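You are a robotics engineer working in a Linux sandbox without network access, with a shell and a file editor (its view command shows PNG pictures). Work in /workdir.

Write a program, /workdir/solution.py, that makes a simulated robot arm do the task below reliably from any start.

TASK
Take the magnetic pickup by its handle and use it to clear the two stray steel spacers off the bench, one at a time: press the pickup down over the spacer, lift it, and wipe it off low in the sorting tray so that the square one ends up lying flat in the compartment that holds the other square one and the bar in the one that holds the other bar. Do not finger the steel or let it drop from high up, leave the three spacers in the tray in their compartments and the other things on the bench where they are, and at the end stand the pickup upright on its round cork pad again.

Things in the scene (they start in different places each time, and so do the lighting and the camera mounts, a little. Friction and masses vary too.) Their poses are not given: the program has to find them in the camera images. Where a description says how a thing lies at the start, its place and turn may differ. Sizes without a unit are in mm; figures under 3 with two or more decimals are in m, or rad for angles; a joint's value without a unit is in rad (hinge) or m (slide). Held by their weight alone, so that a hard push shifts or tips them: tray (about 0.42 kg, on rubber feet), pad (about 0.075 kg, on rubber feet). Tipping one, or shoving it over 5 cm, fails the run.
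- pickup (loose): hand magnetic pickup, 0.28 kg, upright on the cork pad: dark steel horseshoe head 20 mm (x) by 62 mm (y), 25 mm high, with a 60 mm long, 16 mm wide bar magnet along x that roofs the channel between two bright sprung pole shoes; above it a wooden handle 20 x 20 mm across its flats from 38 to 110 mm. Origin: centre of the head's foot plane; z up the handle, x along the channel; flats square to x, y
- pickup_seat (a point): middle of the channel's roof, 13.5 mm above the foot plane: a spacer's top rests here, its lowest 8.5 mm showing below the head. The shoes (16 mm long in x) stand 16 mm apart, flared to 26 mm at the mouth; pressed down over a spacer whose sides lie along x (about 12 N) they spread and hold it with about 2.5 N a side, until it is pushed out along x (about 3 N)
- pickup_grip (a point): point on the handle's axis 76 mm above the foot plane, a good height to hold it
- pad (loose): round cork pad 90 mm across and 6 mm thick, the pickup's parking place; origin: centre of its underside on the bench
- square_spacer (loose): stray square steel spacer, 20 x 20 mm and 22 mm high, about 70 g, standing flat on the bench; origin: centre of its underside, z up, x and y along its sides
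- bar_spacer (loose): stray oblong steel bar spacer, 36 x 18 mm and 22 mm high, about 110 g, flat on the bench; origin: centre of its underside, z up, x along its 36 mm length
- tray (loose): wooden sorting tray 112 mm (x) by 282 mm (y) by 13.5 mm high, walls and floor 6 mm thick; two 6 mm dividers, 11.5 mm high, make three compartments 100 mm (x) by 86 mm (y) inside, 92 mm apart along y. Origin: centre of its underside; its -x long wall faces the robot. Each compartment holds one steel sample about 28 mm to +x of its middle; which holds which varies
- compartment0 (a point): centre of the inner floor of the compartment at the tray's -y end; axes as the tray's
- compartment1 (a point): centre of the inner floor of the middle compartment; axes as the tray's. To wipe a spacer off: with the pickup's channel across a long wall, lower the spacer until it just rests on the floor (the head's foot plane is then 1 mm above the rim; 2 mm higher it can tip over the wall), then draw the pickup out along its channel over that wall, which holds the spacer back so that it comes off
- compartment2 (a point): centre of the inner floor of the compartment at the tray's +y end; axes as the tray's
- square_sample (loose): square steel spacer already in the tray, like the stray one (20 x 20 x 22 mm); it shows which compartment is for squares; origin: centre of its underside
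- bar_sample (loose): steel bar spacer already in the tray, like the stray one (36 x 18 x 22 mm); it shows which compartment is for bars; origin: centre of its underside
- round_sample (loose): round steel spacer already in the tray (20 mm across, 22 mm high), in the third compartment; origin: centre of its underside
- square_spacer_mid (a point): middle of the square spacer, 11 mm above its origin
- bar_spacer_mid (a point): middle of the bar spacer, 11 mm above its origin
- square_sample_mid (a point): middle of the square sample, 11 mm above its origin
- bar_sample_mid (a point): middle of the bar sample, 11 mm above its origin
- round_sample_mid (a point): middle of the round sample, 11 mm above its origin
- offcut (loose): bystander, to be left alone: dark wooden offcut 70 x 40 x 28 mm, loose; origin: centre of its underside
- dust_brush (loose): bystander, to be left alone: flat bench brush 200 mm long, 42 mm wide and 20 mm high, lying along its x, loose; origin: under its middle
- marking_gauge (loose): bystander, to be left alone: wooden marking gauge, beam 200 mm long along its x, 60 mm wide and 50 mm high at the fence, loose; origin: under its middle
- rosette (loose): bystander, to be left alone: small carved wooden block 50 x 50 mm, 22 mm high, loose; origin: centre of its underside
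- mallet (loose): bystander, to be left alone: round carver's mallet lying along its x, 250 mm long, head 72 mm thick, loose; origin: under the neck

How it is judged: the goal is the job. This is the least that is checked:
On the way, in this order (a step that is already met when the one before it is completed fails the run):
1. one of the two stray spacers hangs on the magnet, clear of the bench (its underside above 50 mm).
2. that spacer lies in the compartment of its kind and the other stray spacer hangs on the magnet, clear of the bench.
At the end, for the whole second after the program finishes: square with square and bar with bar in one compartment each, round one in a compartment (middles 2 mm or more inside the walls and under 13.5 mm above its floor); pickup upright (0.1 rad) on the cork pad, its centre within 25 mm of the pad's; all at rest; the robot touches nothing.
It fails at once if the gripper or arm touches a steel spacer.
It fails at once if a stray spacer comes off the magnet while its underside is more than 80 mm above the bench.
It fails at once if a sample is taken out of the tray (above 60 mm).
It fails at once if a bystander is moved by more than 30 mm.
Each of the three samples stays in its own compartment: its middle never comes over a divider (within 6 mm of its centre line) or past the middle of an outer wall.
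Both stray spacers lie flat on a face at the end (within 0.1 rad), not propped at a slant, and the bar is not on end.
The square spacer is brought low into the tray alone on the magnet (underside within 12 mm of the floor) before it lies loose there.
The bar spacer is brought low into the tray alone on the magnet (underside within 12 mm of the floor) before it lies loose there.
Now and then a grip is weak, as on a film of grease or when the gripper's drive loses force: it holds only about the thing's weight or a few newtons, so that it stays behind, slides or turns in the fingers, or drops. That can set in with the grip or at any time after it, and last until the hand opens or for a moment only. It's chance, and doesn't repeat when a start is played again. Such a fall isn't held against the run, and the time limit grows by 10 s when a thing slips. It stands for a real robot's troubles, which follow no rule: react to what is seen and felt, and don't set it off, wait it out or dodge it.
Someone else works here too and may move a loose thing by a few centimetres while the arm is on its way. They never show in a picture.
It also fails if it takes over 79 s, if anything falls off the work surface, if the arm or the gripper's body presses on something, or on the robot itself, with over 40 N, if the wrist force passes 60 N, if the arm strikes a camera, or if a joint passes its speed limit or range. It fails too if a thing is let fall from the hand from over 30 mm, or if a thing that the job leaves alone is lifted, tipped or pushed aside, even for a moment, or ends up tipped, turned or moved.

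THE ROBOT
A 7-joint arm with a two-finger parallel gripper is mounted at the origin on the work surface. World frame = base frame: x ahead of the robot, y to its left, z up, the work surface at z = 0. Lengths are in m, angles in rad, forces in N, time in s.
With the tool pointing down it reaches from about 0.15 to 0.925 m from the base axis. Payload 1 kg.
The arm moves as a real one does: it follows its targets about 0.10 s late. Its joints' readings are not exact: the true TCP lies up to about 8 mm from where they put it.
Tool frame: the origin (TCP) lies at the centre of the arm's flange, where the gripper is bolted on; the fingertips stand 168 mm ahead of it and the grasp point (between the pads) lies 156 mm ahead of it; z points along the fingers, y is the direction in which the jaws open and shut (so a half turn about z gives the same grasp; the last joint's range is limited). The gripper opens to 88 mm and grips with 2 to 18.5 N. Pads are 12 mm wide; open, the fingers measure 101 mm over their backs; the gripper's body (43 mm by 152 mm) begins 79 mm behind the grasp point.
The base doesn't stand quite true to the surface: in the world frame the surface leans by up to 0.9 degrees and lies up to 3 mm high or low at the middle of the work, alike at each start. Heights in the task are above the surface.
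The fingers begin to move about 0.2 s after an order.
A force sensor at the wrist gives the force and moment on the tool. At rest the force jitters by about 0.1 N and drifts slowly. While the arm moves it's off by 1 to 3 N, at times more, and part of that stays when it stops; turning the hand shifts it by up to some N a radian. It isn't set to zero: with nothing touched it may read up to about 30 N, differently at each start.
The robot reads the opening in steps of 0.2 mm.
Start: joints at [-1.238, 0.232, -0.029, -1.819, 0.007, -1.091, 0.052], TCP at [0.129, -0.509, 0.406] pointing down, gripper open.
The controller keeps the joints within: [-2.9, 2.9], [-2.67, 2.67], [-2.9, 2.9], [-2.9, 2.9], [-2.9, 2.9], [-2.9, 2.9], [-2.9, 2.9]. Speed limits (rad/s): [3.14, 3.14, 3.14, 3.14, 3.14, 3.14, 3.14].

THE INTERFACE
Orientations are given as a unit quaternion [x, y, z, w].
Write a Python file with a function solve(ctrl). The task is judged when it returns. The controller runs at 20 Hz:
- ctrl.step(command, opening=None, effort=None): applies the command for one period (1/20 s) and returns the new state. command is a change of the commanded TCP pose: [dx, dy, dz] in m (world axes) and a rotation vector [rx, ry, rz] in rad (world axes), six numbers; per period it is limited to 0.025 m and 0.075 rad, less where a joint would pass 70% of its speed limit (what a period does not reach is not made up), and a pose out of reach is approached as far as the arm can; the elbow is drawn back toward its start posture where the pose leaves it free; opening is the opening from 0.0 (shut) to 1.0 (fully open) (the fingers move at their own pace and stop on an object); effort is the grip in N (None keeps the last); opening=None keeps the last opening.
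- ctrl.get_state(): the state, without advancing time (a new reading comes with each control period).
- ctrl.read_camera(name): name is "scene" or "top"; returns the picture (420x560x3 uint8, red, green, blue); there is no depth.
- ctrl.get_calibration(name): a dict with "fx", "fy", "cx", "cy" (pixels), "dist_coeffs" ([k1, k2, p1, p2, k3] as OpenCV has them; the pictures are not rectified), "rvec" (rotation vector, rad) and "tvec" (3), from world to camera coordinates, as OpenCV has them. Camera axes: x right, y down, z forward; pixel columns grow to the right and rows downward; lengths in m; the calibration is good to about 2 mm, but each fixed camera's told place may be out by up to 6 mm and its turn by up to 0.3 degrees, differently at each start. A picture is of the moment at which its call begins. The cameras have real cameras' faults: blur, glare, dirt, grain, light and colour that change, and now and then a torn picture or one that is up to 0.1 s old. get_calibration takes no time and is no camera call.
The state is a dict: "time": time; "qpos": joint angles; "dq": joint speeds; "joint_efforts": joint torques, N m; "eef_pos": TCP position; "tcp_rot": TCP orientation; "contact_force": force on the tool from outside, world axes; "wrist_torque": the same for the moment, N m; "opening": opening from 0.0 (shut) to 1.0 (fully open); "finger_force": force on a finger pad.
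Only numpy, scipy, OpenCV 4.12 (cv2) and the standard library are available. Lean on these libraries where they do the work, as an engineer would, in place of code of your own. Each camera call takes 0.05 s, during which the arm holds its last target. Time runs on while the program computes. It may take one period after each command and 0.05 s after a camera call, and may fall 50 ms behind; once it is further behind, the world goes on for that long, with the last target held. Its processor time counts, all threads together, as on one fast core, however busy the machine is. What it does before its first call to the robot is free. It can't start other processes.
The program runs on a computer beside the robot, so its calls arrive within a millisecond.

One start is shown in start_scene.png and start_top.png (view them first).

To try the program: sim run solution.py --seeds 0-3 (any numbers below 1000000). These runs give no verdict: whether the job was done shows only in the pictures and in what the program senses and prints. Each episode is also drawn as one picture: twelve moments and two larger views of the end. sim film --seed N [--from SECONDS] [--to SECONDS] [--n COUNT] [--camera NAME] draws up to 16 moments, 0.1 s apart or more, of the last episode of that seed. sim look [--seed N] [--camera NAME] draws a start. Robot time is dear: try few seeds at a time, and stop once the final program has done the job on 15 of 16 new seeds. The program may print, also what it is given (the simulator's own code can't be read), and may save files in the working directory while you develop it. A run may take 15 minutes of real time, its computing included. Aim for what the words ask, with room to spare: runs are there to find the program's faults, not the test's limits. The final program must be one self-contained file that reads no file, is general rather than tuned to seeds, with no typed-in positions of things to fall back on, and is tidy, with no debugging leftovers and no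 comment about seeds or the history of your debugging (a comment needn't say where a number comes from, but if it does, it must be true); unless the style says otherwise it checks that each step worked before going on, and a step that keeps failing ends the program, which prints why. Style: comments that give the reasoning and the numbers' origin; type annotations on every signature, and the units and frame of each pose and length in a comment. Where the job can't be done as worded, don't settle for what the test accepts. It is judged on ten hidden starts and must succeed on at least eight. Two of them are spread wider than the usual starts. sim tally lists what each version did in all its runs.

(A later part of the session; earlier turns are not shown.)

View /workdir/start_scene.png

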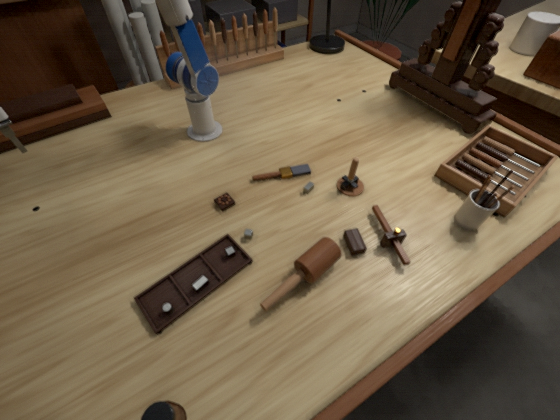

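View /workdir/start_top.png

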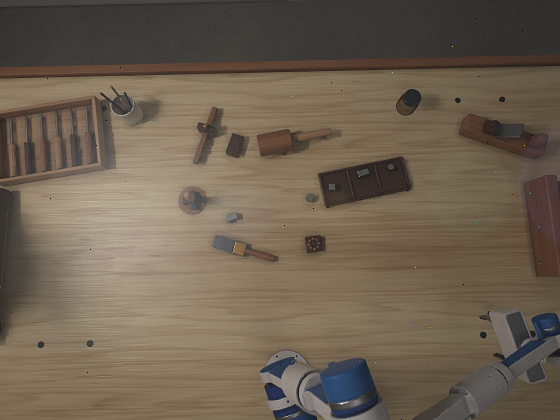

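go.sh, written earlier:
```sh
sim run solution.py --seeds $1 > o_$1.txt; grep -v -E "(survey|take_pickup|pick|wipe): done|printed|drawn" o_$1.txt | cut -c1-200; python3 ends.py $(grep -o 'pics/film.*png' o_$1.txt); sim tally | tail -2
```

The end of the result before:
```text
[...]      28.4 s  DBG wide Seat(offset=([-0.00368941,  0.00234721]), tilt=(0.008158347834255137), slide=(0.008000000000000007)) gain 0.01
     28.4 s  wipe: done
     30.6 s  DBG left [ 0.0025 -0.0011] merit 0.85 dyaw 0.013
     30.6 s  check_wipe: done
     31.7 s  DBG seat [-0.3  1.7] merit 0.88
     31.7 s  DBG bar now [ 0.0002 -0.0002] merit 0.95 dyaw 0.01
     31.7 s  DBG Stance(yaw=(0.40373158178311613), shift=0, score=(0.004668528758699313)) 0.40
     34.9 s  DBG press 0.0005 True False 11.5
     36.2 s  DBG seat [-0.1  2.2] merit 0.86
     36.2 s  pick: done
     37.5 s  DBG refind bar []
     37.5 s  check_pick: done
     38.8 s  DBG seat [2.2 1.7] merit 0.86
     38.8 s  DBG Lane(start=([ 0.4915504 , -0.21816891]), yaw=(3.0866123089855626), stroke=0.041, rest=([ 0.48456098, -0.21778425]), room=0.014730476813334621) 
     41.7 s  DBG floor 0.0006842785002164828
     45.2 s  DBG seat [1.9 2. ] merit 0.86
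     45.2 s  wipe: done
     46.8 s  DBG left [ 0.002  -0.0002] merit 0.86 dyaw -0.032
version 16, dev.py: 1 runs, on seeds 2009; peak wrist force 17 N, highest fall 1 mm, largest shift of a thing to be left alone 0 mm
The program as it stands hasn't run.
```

```bash
cd /workdir; md5sum solution.py; grep -n -i -E "seed|debug|dbg|open\(" solution.py; sh go.sh 3001-3004
```

View /workdir/pics/ends.png

```text
ce4cc0f0de57ebe65d32702e365065dc  solution.py
seed 3001: ran (50.66 s, 3.36 s of it while the program computed)
  peaks (forces smoothed over 0.04 s; joint_speed as a share of its limit): {'wrist_N': 10.08, 'joint_speed': 0.46}
     49.3 s  park: done
seed 3002: ran (52.77 s, 3.52 s of it while the program computed)
  peaks (forces smoothed over 0.04 s; joint_speed as a share of its limit): {'wrist_N': 11.46, 'joint_speed': 0.47}
     51.4 s  park: done
seed 3003: ran (53.7 s, 4.55 s of it while the program computed)
  peaks (forces smoothed over 0.04 s; joint_speed as a share of its limit): {'wrist_N': 11.57, 'joint_speed': 0.42}
     52.4 s  park: done
seed 3004: ran (49.91 s, 3.21 s of it while the program computed)
  peaks (forces smoothed over 0.04 s; joint_speed as a share of its limit): {'wrist_N': 8.98, 'joint_speed': 0.42}
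     48.6 s  park: done
4 run
version 16, dev.py: 1 runs, on seeds 2009; peak wrist force 17 N, highest fall 1 mm, largest shift of a thing to be left alone 0 mm
version 17, solution.py as it stands: 4 runs, on seeds 3001-3004; peak wrist force 12 N, highest fall 1 mm, largest shift of a thing to be left alone 0 mm
```

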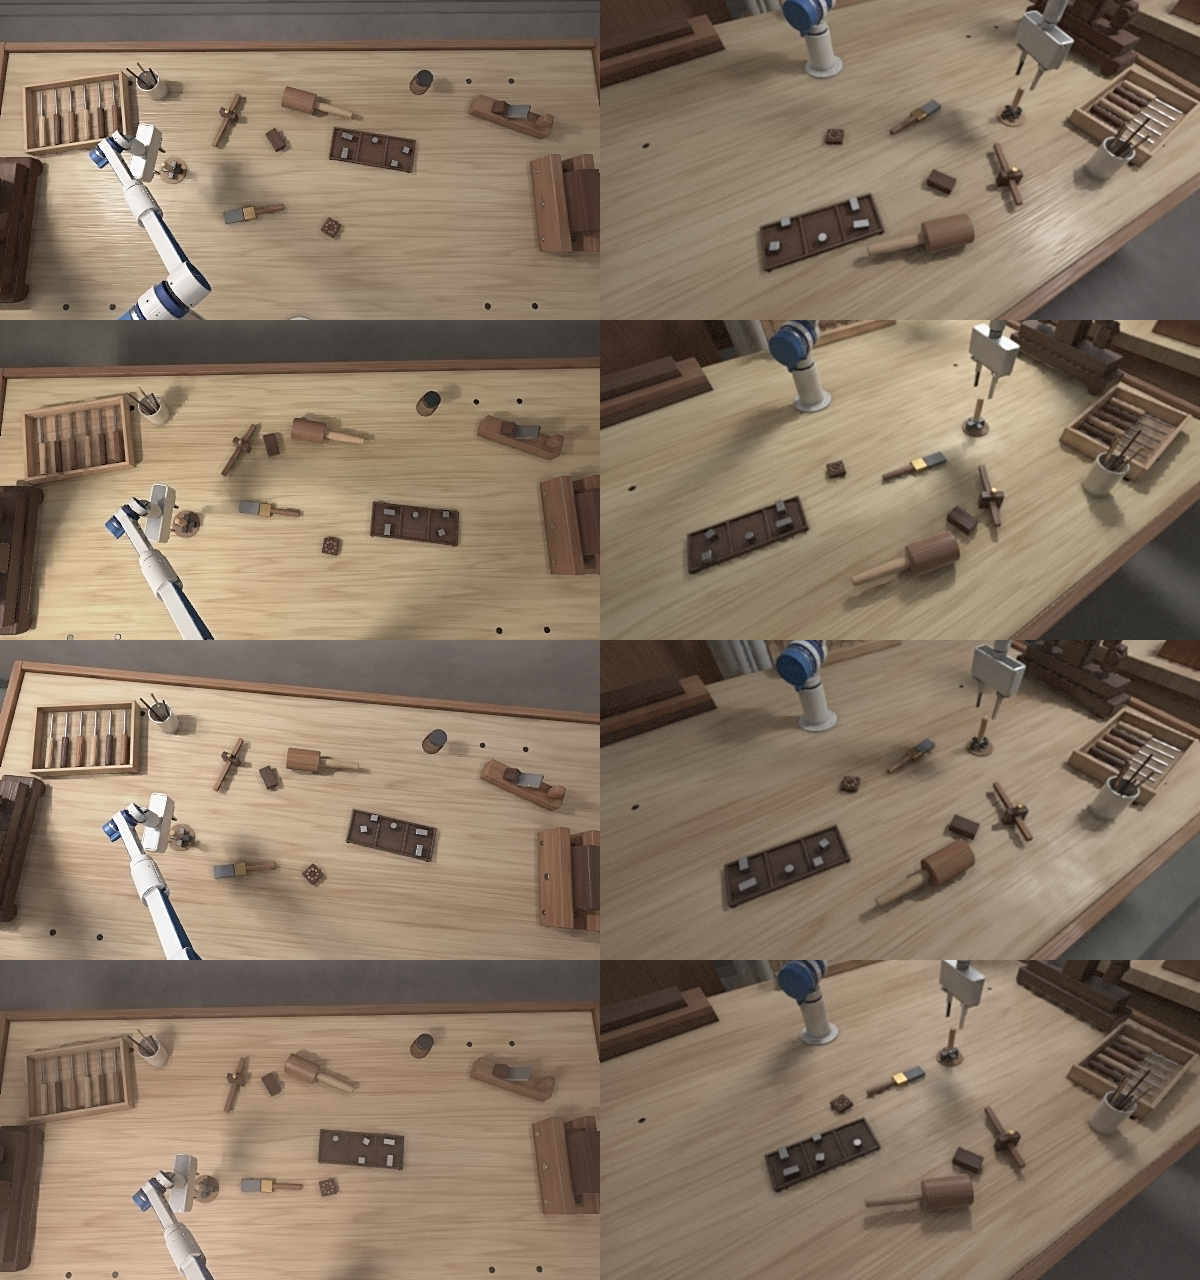

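```bash
cd /workdir; sh go.sh 3005-3008
```

View /workdir/pics/ends.png

```text
seed 3005: ran (57.89 s, 5.34 s of it while the program computed)
  peaks (forces smoothed over 0.04 s; joint_speed as a share of its limit): {'wrist_N': 10.92, 'joint_speed': 0.55}; upsets: ['square_spacer was moved 35 mm at 27.7 s']
     31.7 s  pick: the square spacer is not where it was
     56.5 s  park: done
seed 3006: ran (55.93 s, 4.22 s of it while the program computed)
  peaks (forces smoothed over 0.04 s; joint_speed as a share of its limit): {'wrist_N': 12.36, 'joint_speed': 0.53}; upsets: ['square_spacer was moved 27 mm at 4.9 s']
     30.2 s  pick: the square spacer is not where it was
     54.6 s  park: done
seed 3007: ran (52.33 s, 3.03 s of it while the program computed)
  peaks (forces smoothed over 0.04 s; joint_speed as a share of its limit): {'wrist_N': 9.17, 'joint_speed': 0.44}; upsets: ['square_spacer was moved 22 mm at 4.5 s']
     28.7 s  pick: the square spacer is not where it was
     51.0 s  park: done
seed 3008: ran (52.08 s, 3.58 s of it while the program computed)
  peaks (forces smoothed over 0.04 s; joint_speed as a share of its limit): {'wrist_N': 8.93, 'joint_speed': 0.29}; upsets: ['square_spacer was moved 26 mm at 10.3 s']
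     12.6 s  pick: the square spacer is not where it was
     50.7 s  park: done
4 run
version 16, dev.py: 1 runs, on seeds 2009; peak wrist force 17 N, highest fall 1 mm, largest shift of a thing to be left alone 0 mm
version 17, solution.py as it stands: 8 runs, on seeds 3001-3008; peak wrist force 12 N, highest fall 1 mm, largest shift of a thing to be left alone 0 mm
```

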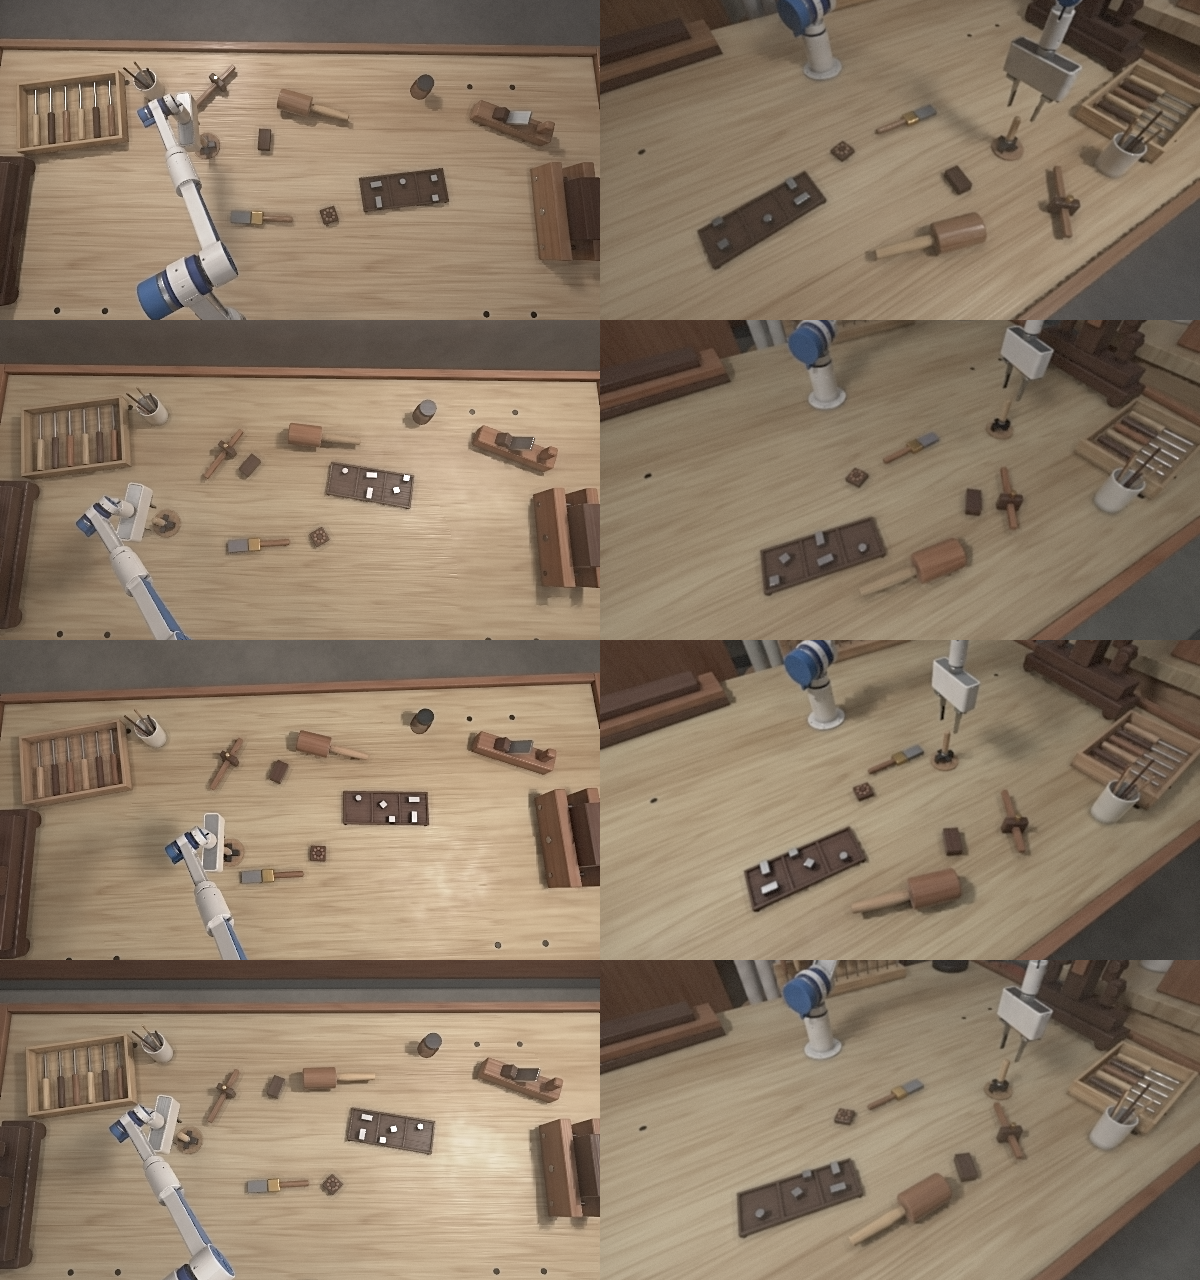

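```bash
cd /workdir; sh go.sh 3009-3012
```

View /workdir/pics/ends.png

```text
seed 3009: ran (54.68 s, 3.68 s of it while the program computed)
  peaks (forces smoothed over 0.04 s; joint_speed as a share of its limit): {'wrist_N': 11.19, 'joint_speed': 0.5}; upsets: ['square_spacer was moved 21 mm at 4.6 s']
     30.4 s  pick: the square spacer is not where it was
     53.3 s  park: done
seed 3010: ran (59.59 s, 4.54 s of it while the program computed)
  peaks (forces smoothed over 0.04 s; joint_speed as a share of its limit): {'wrist_N': 9.95, 'joint_speed': 0.35}; upsets: ['square_spacer was moved 18 mm at 4.5 s']
      8.5 s  take_pickup: the grip has to be renewed
     10.8 s  recover: done
     35.9 s  pick: the square spacer is not where it was
     58.2 s  park: done
seed 3011: ran (53.17 s, 3.47 s of it while the program computed)
  peaks (forces smoothed over 0.04 s; joint_speed as a share of its limit): {'wrist_N': 9.53, 'joint_speed': 0.51}; upsets: ['square_spacer was moved 27 mm at 4.4 s']
     13.0 s  pick: the square spacer is not where it was
     51.8 s  park: done
seed 3012: ran (51.36 s, 3.21 s of it while the program computed)
  peaks (forces smoothed over 0.04 s; joint_speed as a share of its limit): {'wrist_N': 11.58, 'joint_speed': 0.45}
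     50.0 s  park: done
4 run
version 16, dev.py: 1 runs, on seeds 2009; peak wrist force 17 N, highest fall 1 mm, largest shift of a thing to be left alone 0 mm
version 17, solution.py as it stands: 12 runs, on seeds 3001-3012; peak wrist force 12 N, highest fall 1 mm, largest shift of a thing to be left alone 0 mm
```

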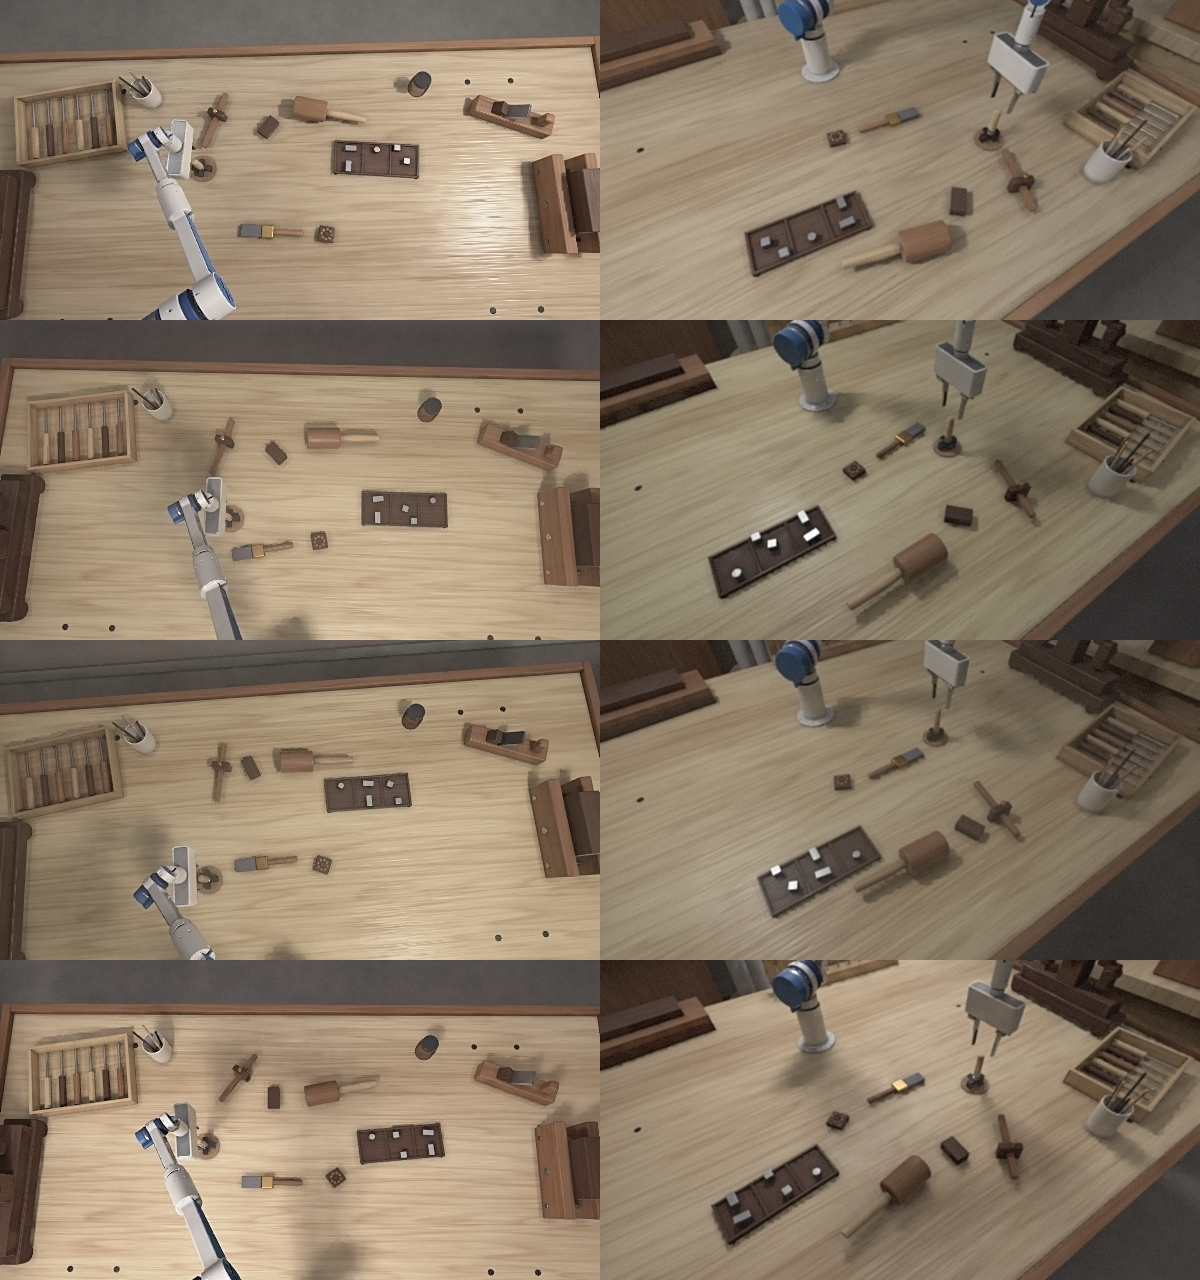

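```bash
cd /workdir; sh go.sh 3013-3016; md5sum solution.py
```

View /workdir/pics/ends.png

```text
seed 3013: ran (48.55 s, 3.15 s of it while the program computed)
  peaks (forces smoothed over 0.04 s; joint_speed as a share of its limit): {'wrist_N': 9.73, 'joint_speed': 0.45}
     47.2 s  park: done
seed 3014: ran (61.93 s, 4.33 s of it while the program computed)
  peaks (forces smoothed over 0.04 s; joint_speed as a share of its limit): {'wrist_N': 13.64, 'joint_speed': 0.48}; upsets: ['square_spacer was moved 22 mm at 16.7 s']
      8.8 s  take_pickup: the pickup has left the fingers
     11.0 s  recover: done
     37.8 s  pick: the square spacer is not where it was
     60.6 s  park: done
seed 3015: ran (51.88 s, 3.58 s of it while the program computed)
  peaks (forces smoothed over 0.04 s; joint_speed as a share of its limit): {'wrist_N': 10.66, 'joint_speed': 0.32}; upsets: ['square_spacer was moved 17 mm at 4.3 s']
     28.7 s  pick: the square spacer is not where it was
     50.5 s  park: done
seed 3016: ran (58.93 s, 4.28 s of it while the program computed)
  peaks (forces smoothed over 0.04 s; joint_speed as a share of its limit): {'wrist_N': 11.6, 'joint_speed': 0.42}; upsets: ['square_spacer was moved 30 mm at 7.4 s']
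     33.1 s  pick: the square spacer is not where it was
     57.6 s  park: done
4 run
version 16, dev.py: 1 runs, on seeds 2009; peak wrist force 17 N, highest fall 1 mm, largest shift of a thing to be left alone 0 mm
version 17, solution.py as it stands: 16 runs, on seeds 3001-3016; peak wrist force 14 N, highest fall 1 mm, largest shift of a thing to be left alone 0 mm
ce4cc0f0de57ebe65d32702e365065dc  solution.py
```

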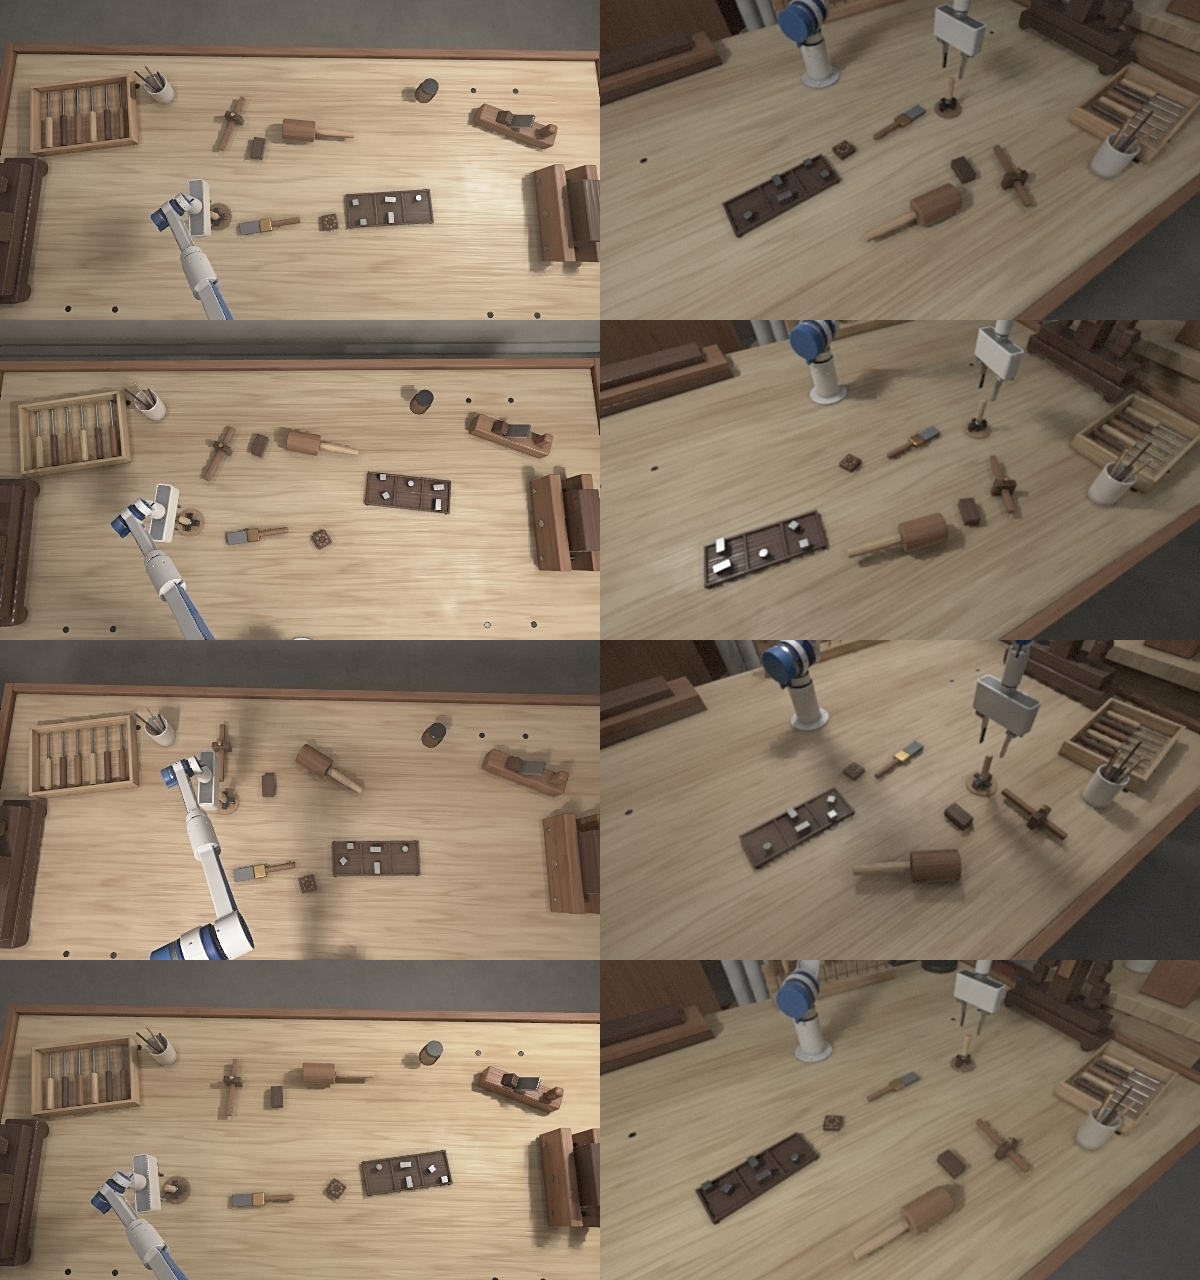

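```bash
cd /workdir; python3 - <<'E'
import cv2,numpy as np,glob
I=cv2.imread(glob.glob('pics/film_*_3013.png')[0])[735:]
c=[cv2.resize(np.clip((I[y:y+100,x:x+130]/255.)**.6*255,0,255).astype(np.uint8),None,fx=5,fy=5,interpolation=cv2.INTER_CUBIC) for x,y in((325,160),(718,145))]
cv2.imwrite('pics/v.png',np.hstack(c))
E
sim tally; python3 - <<'E'
import sys;sys.path.insert(0,'/workdir')
from lib import *
import pickle,glob
Ws=dict(zip([f[5:9] for f in sorted(glob.glob('data/*.pkl'))],pickle.load(open('exp/W.pkl','rb'))))
J=Job.__new__(Job);J.world=Ws['l126'][0];J.things=J.world.things;J.overhang=0
try:J.plan_lane('square')
except Setback as e:print('126:',e)
E
```

View /workdir/pics/v.png

```text
versions 1-5: 9 runs
version 6, dev.py: 2 runs, on seeds 2-3; peak wrist force 9 N, highest fall 1 mm, largest shift of a thing to be left alone 0 mm
version 7, dev.py: 4 runs, on seeds 2-5; peak wrist force 12 N, highest fall 1 mm, largest shift of a thing to be left alone 0 mm
version 8, dev.py: 4 runs, on seeds 6-9; peak wrist force 15 N, highest fall 1 mm, largest shift of a thing to be left alone 0 mm
version 9, dev.py: 3 runs, on seeds 7-9; peak wrist force 10 N, highest fall 45 mm, largest shift of a thing to be left alone 0 mm
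version 10, dev.py: 2 runs, on seeds 7-8; peak wrist force 11 N, highest fall 23 mm, largest shift of a thing to be left alone 0 mm
version 11, dev.py: 6 runs, on seeds 2,7,9,112,125-126; peak wrist force 24 N, highest fall 30 mm, largest shift of a thing to be left alone 0 mm
version 12, dev.py: 4 runs, on seeds 103,117-118,136; peak wrist force 12 N, highest fall 1 mm, largest shift of a thing to be left alone 0 mm
version 13, solution.py: 12 runs, on seeds 2001-2012; peak wrist force 17 N, highest fall 2 mm, largest shift of a thing to be left alone 4 mm
version 14, dev.py: 2 runs, on seeds 2006,2008; peak wrist force 15 N, highest fall 1 mm, largest shift of a thing to be left alone 0 mm
version 15, dev.py: 1 runs, on seeds 2009; peak wrist force 11 N, highest fall 2 mm, largest shift of a thing to be left alone 15 mm
version 16, dev.py: 1 runs, on seeds 2009; peak wrist force 17 N, highest fall 1 mm, largest shift of a thing to be left alone 0 mm
version 17, solution.py as it stands: 16 runs, on seeds 3001-3016; peak wrist force 14 N, highest fall 1 mm, largest shift of a thing to be left alone 0 mm
126: the spacers in the tray leave no room to wipe off the square one
```

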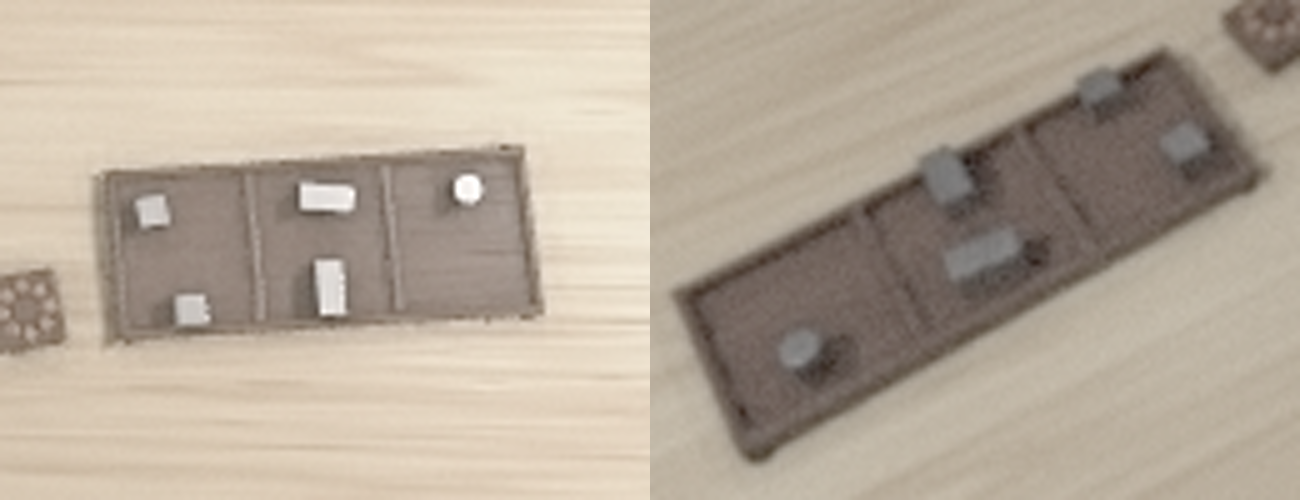

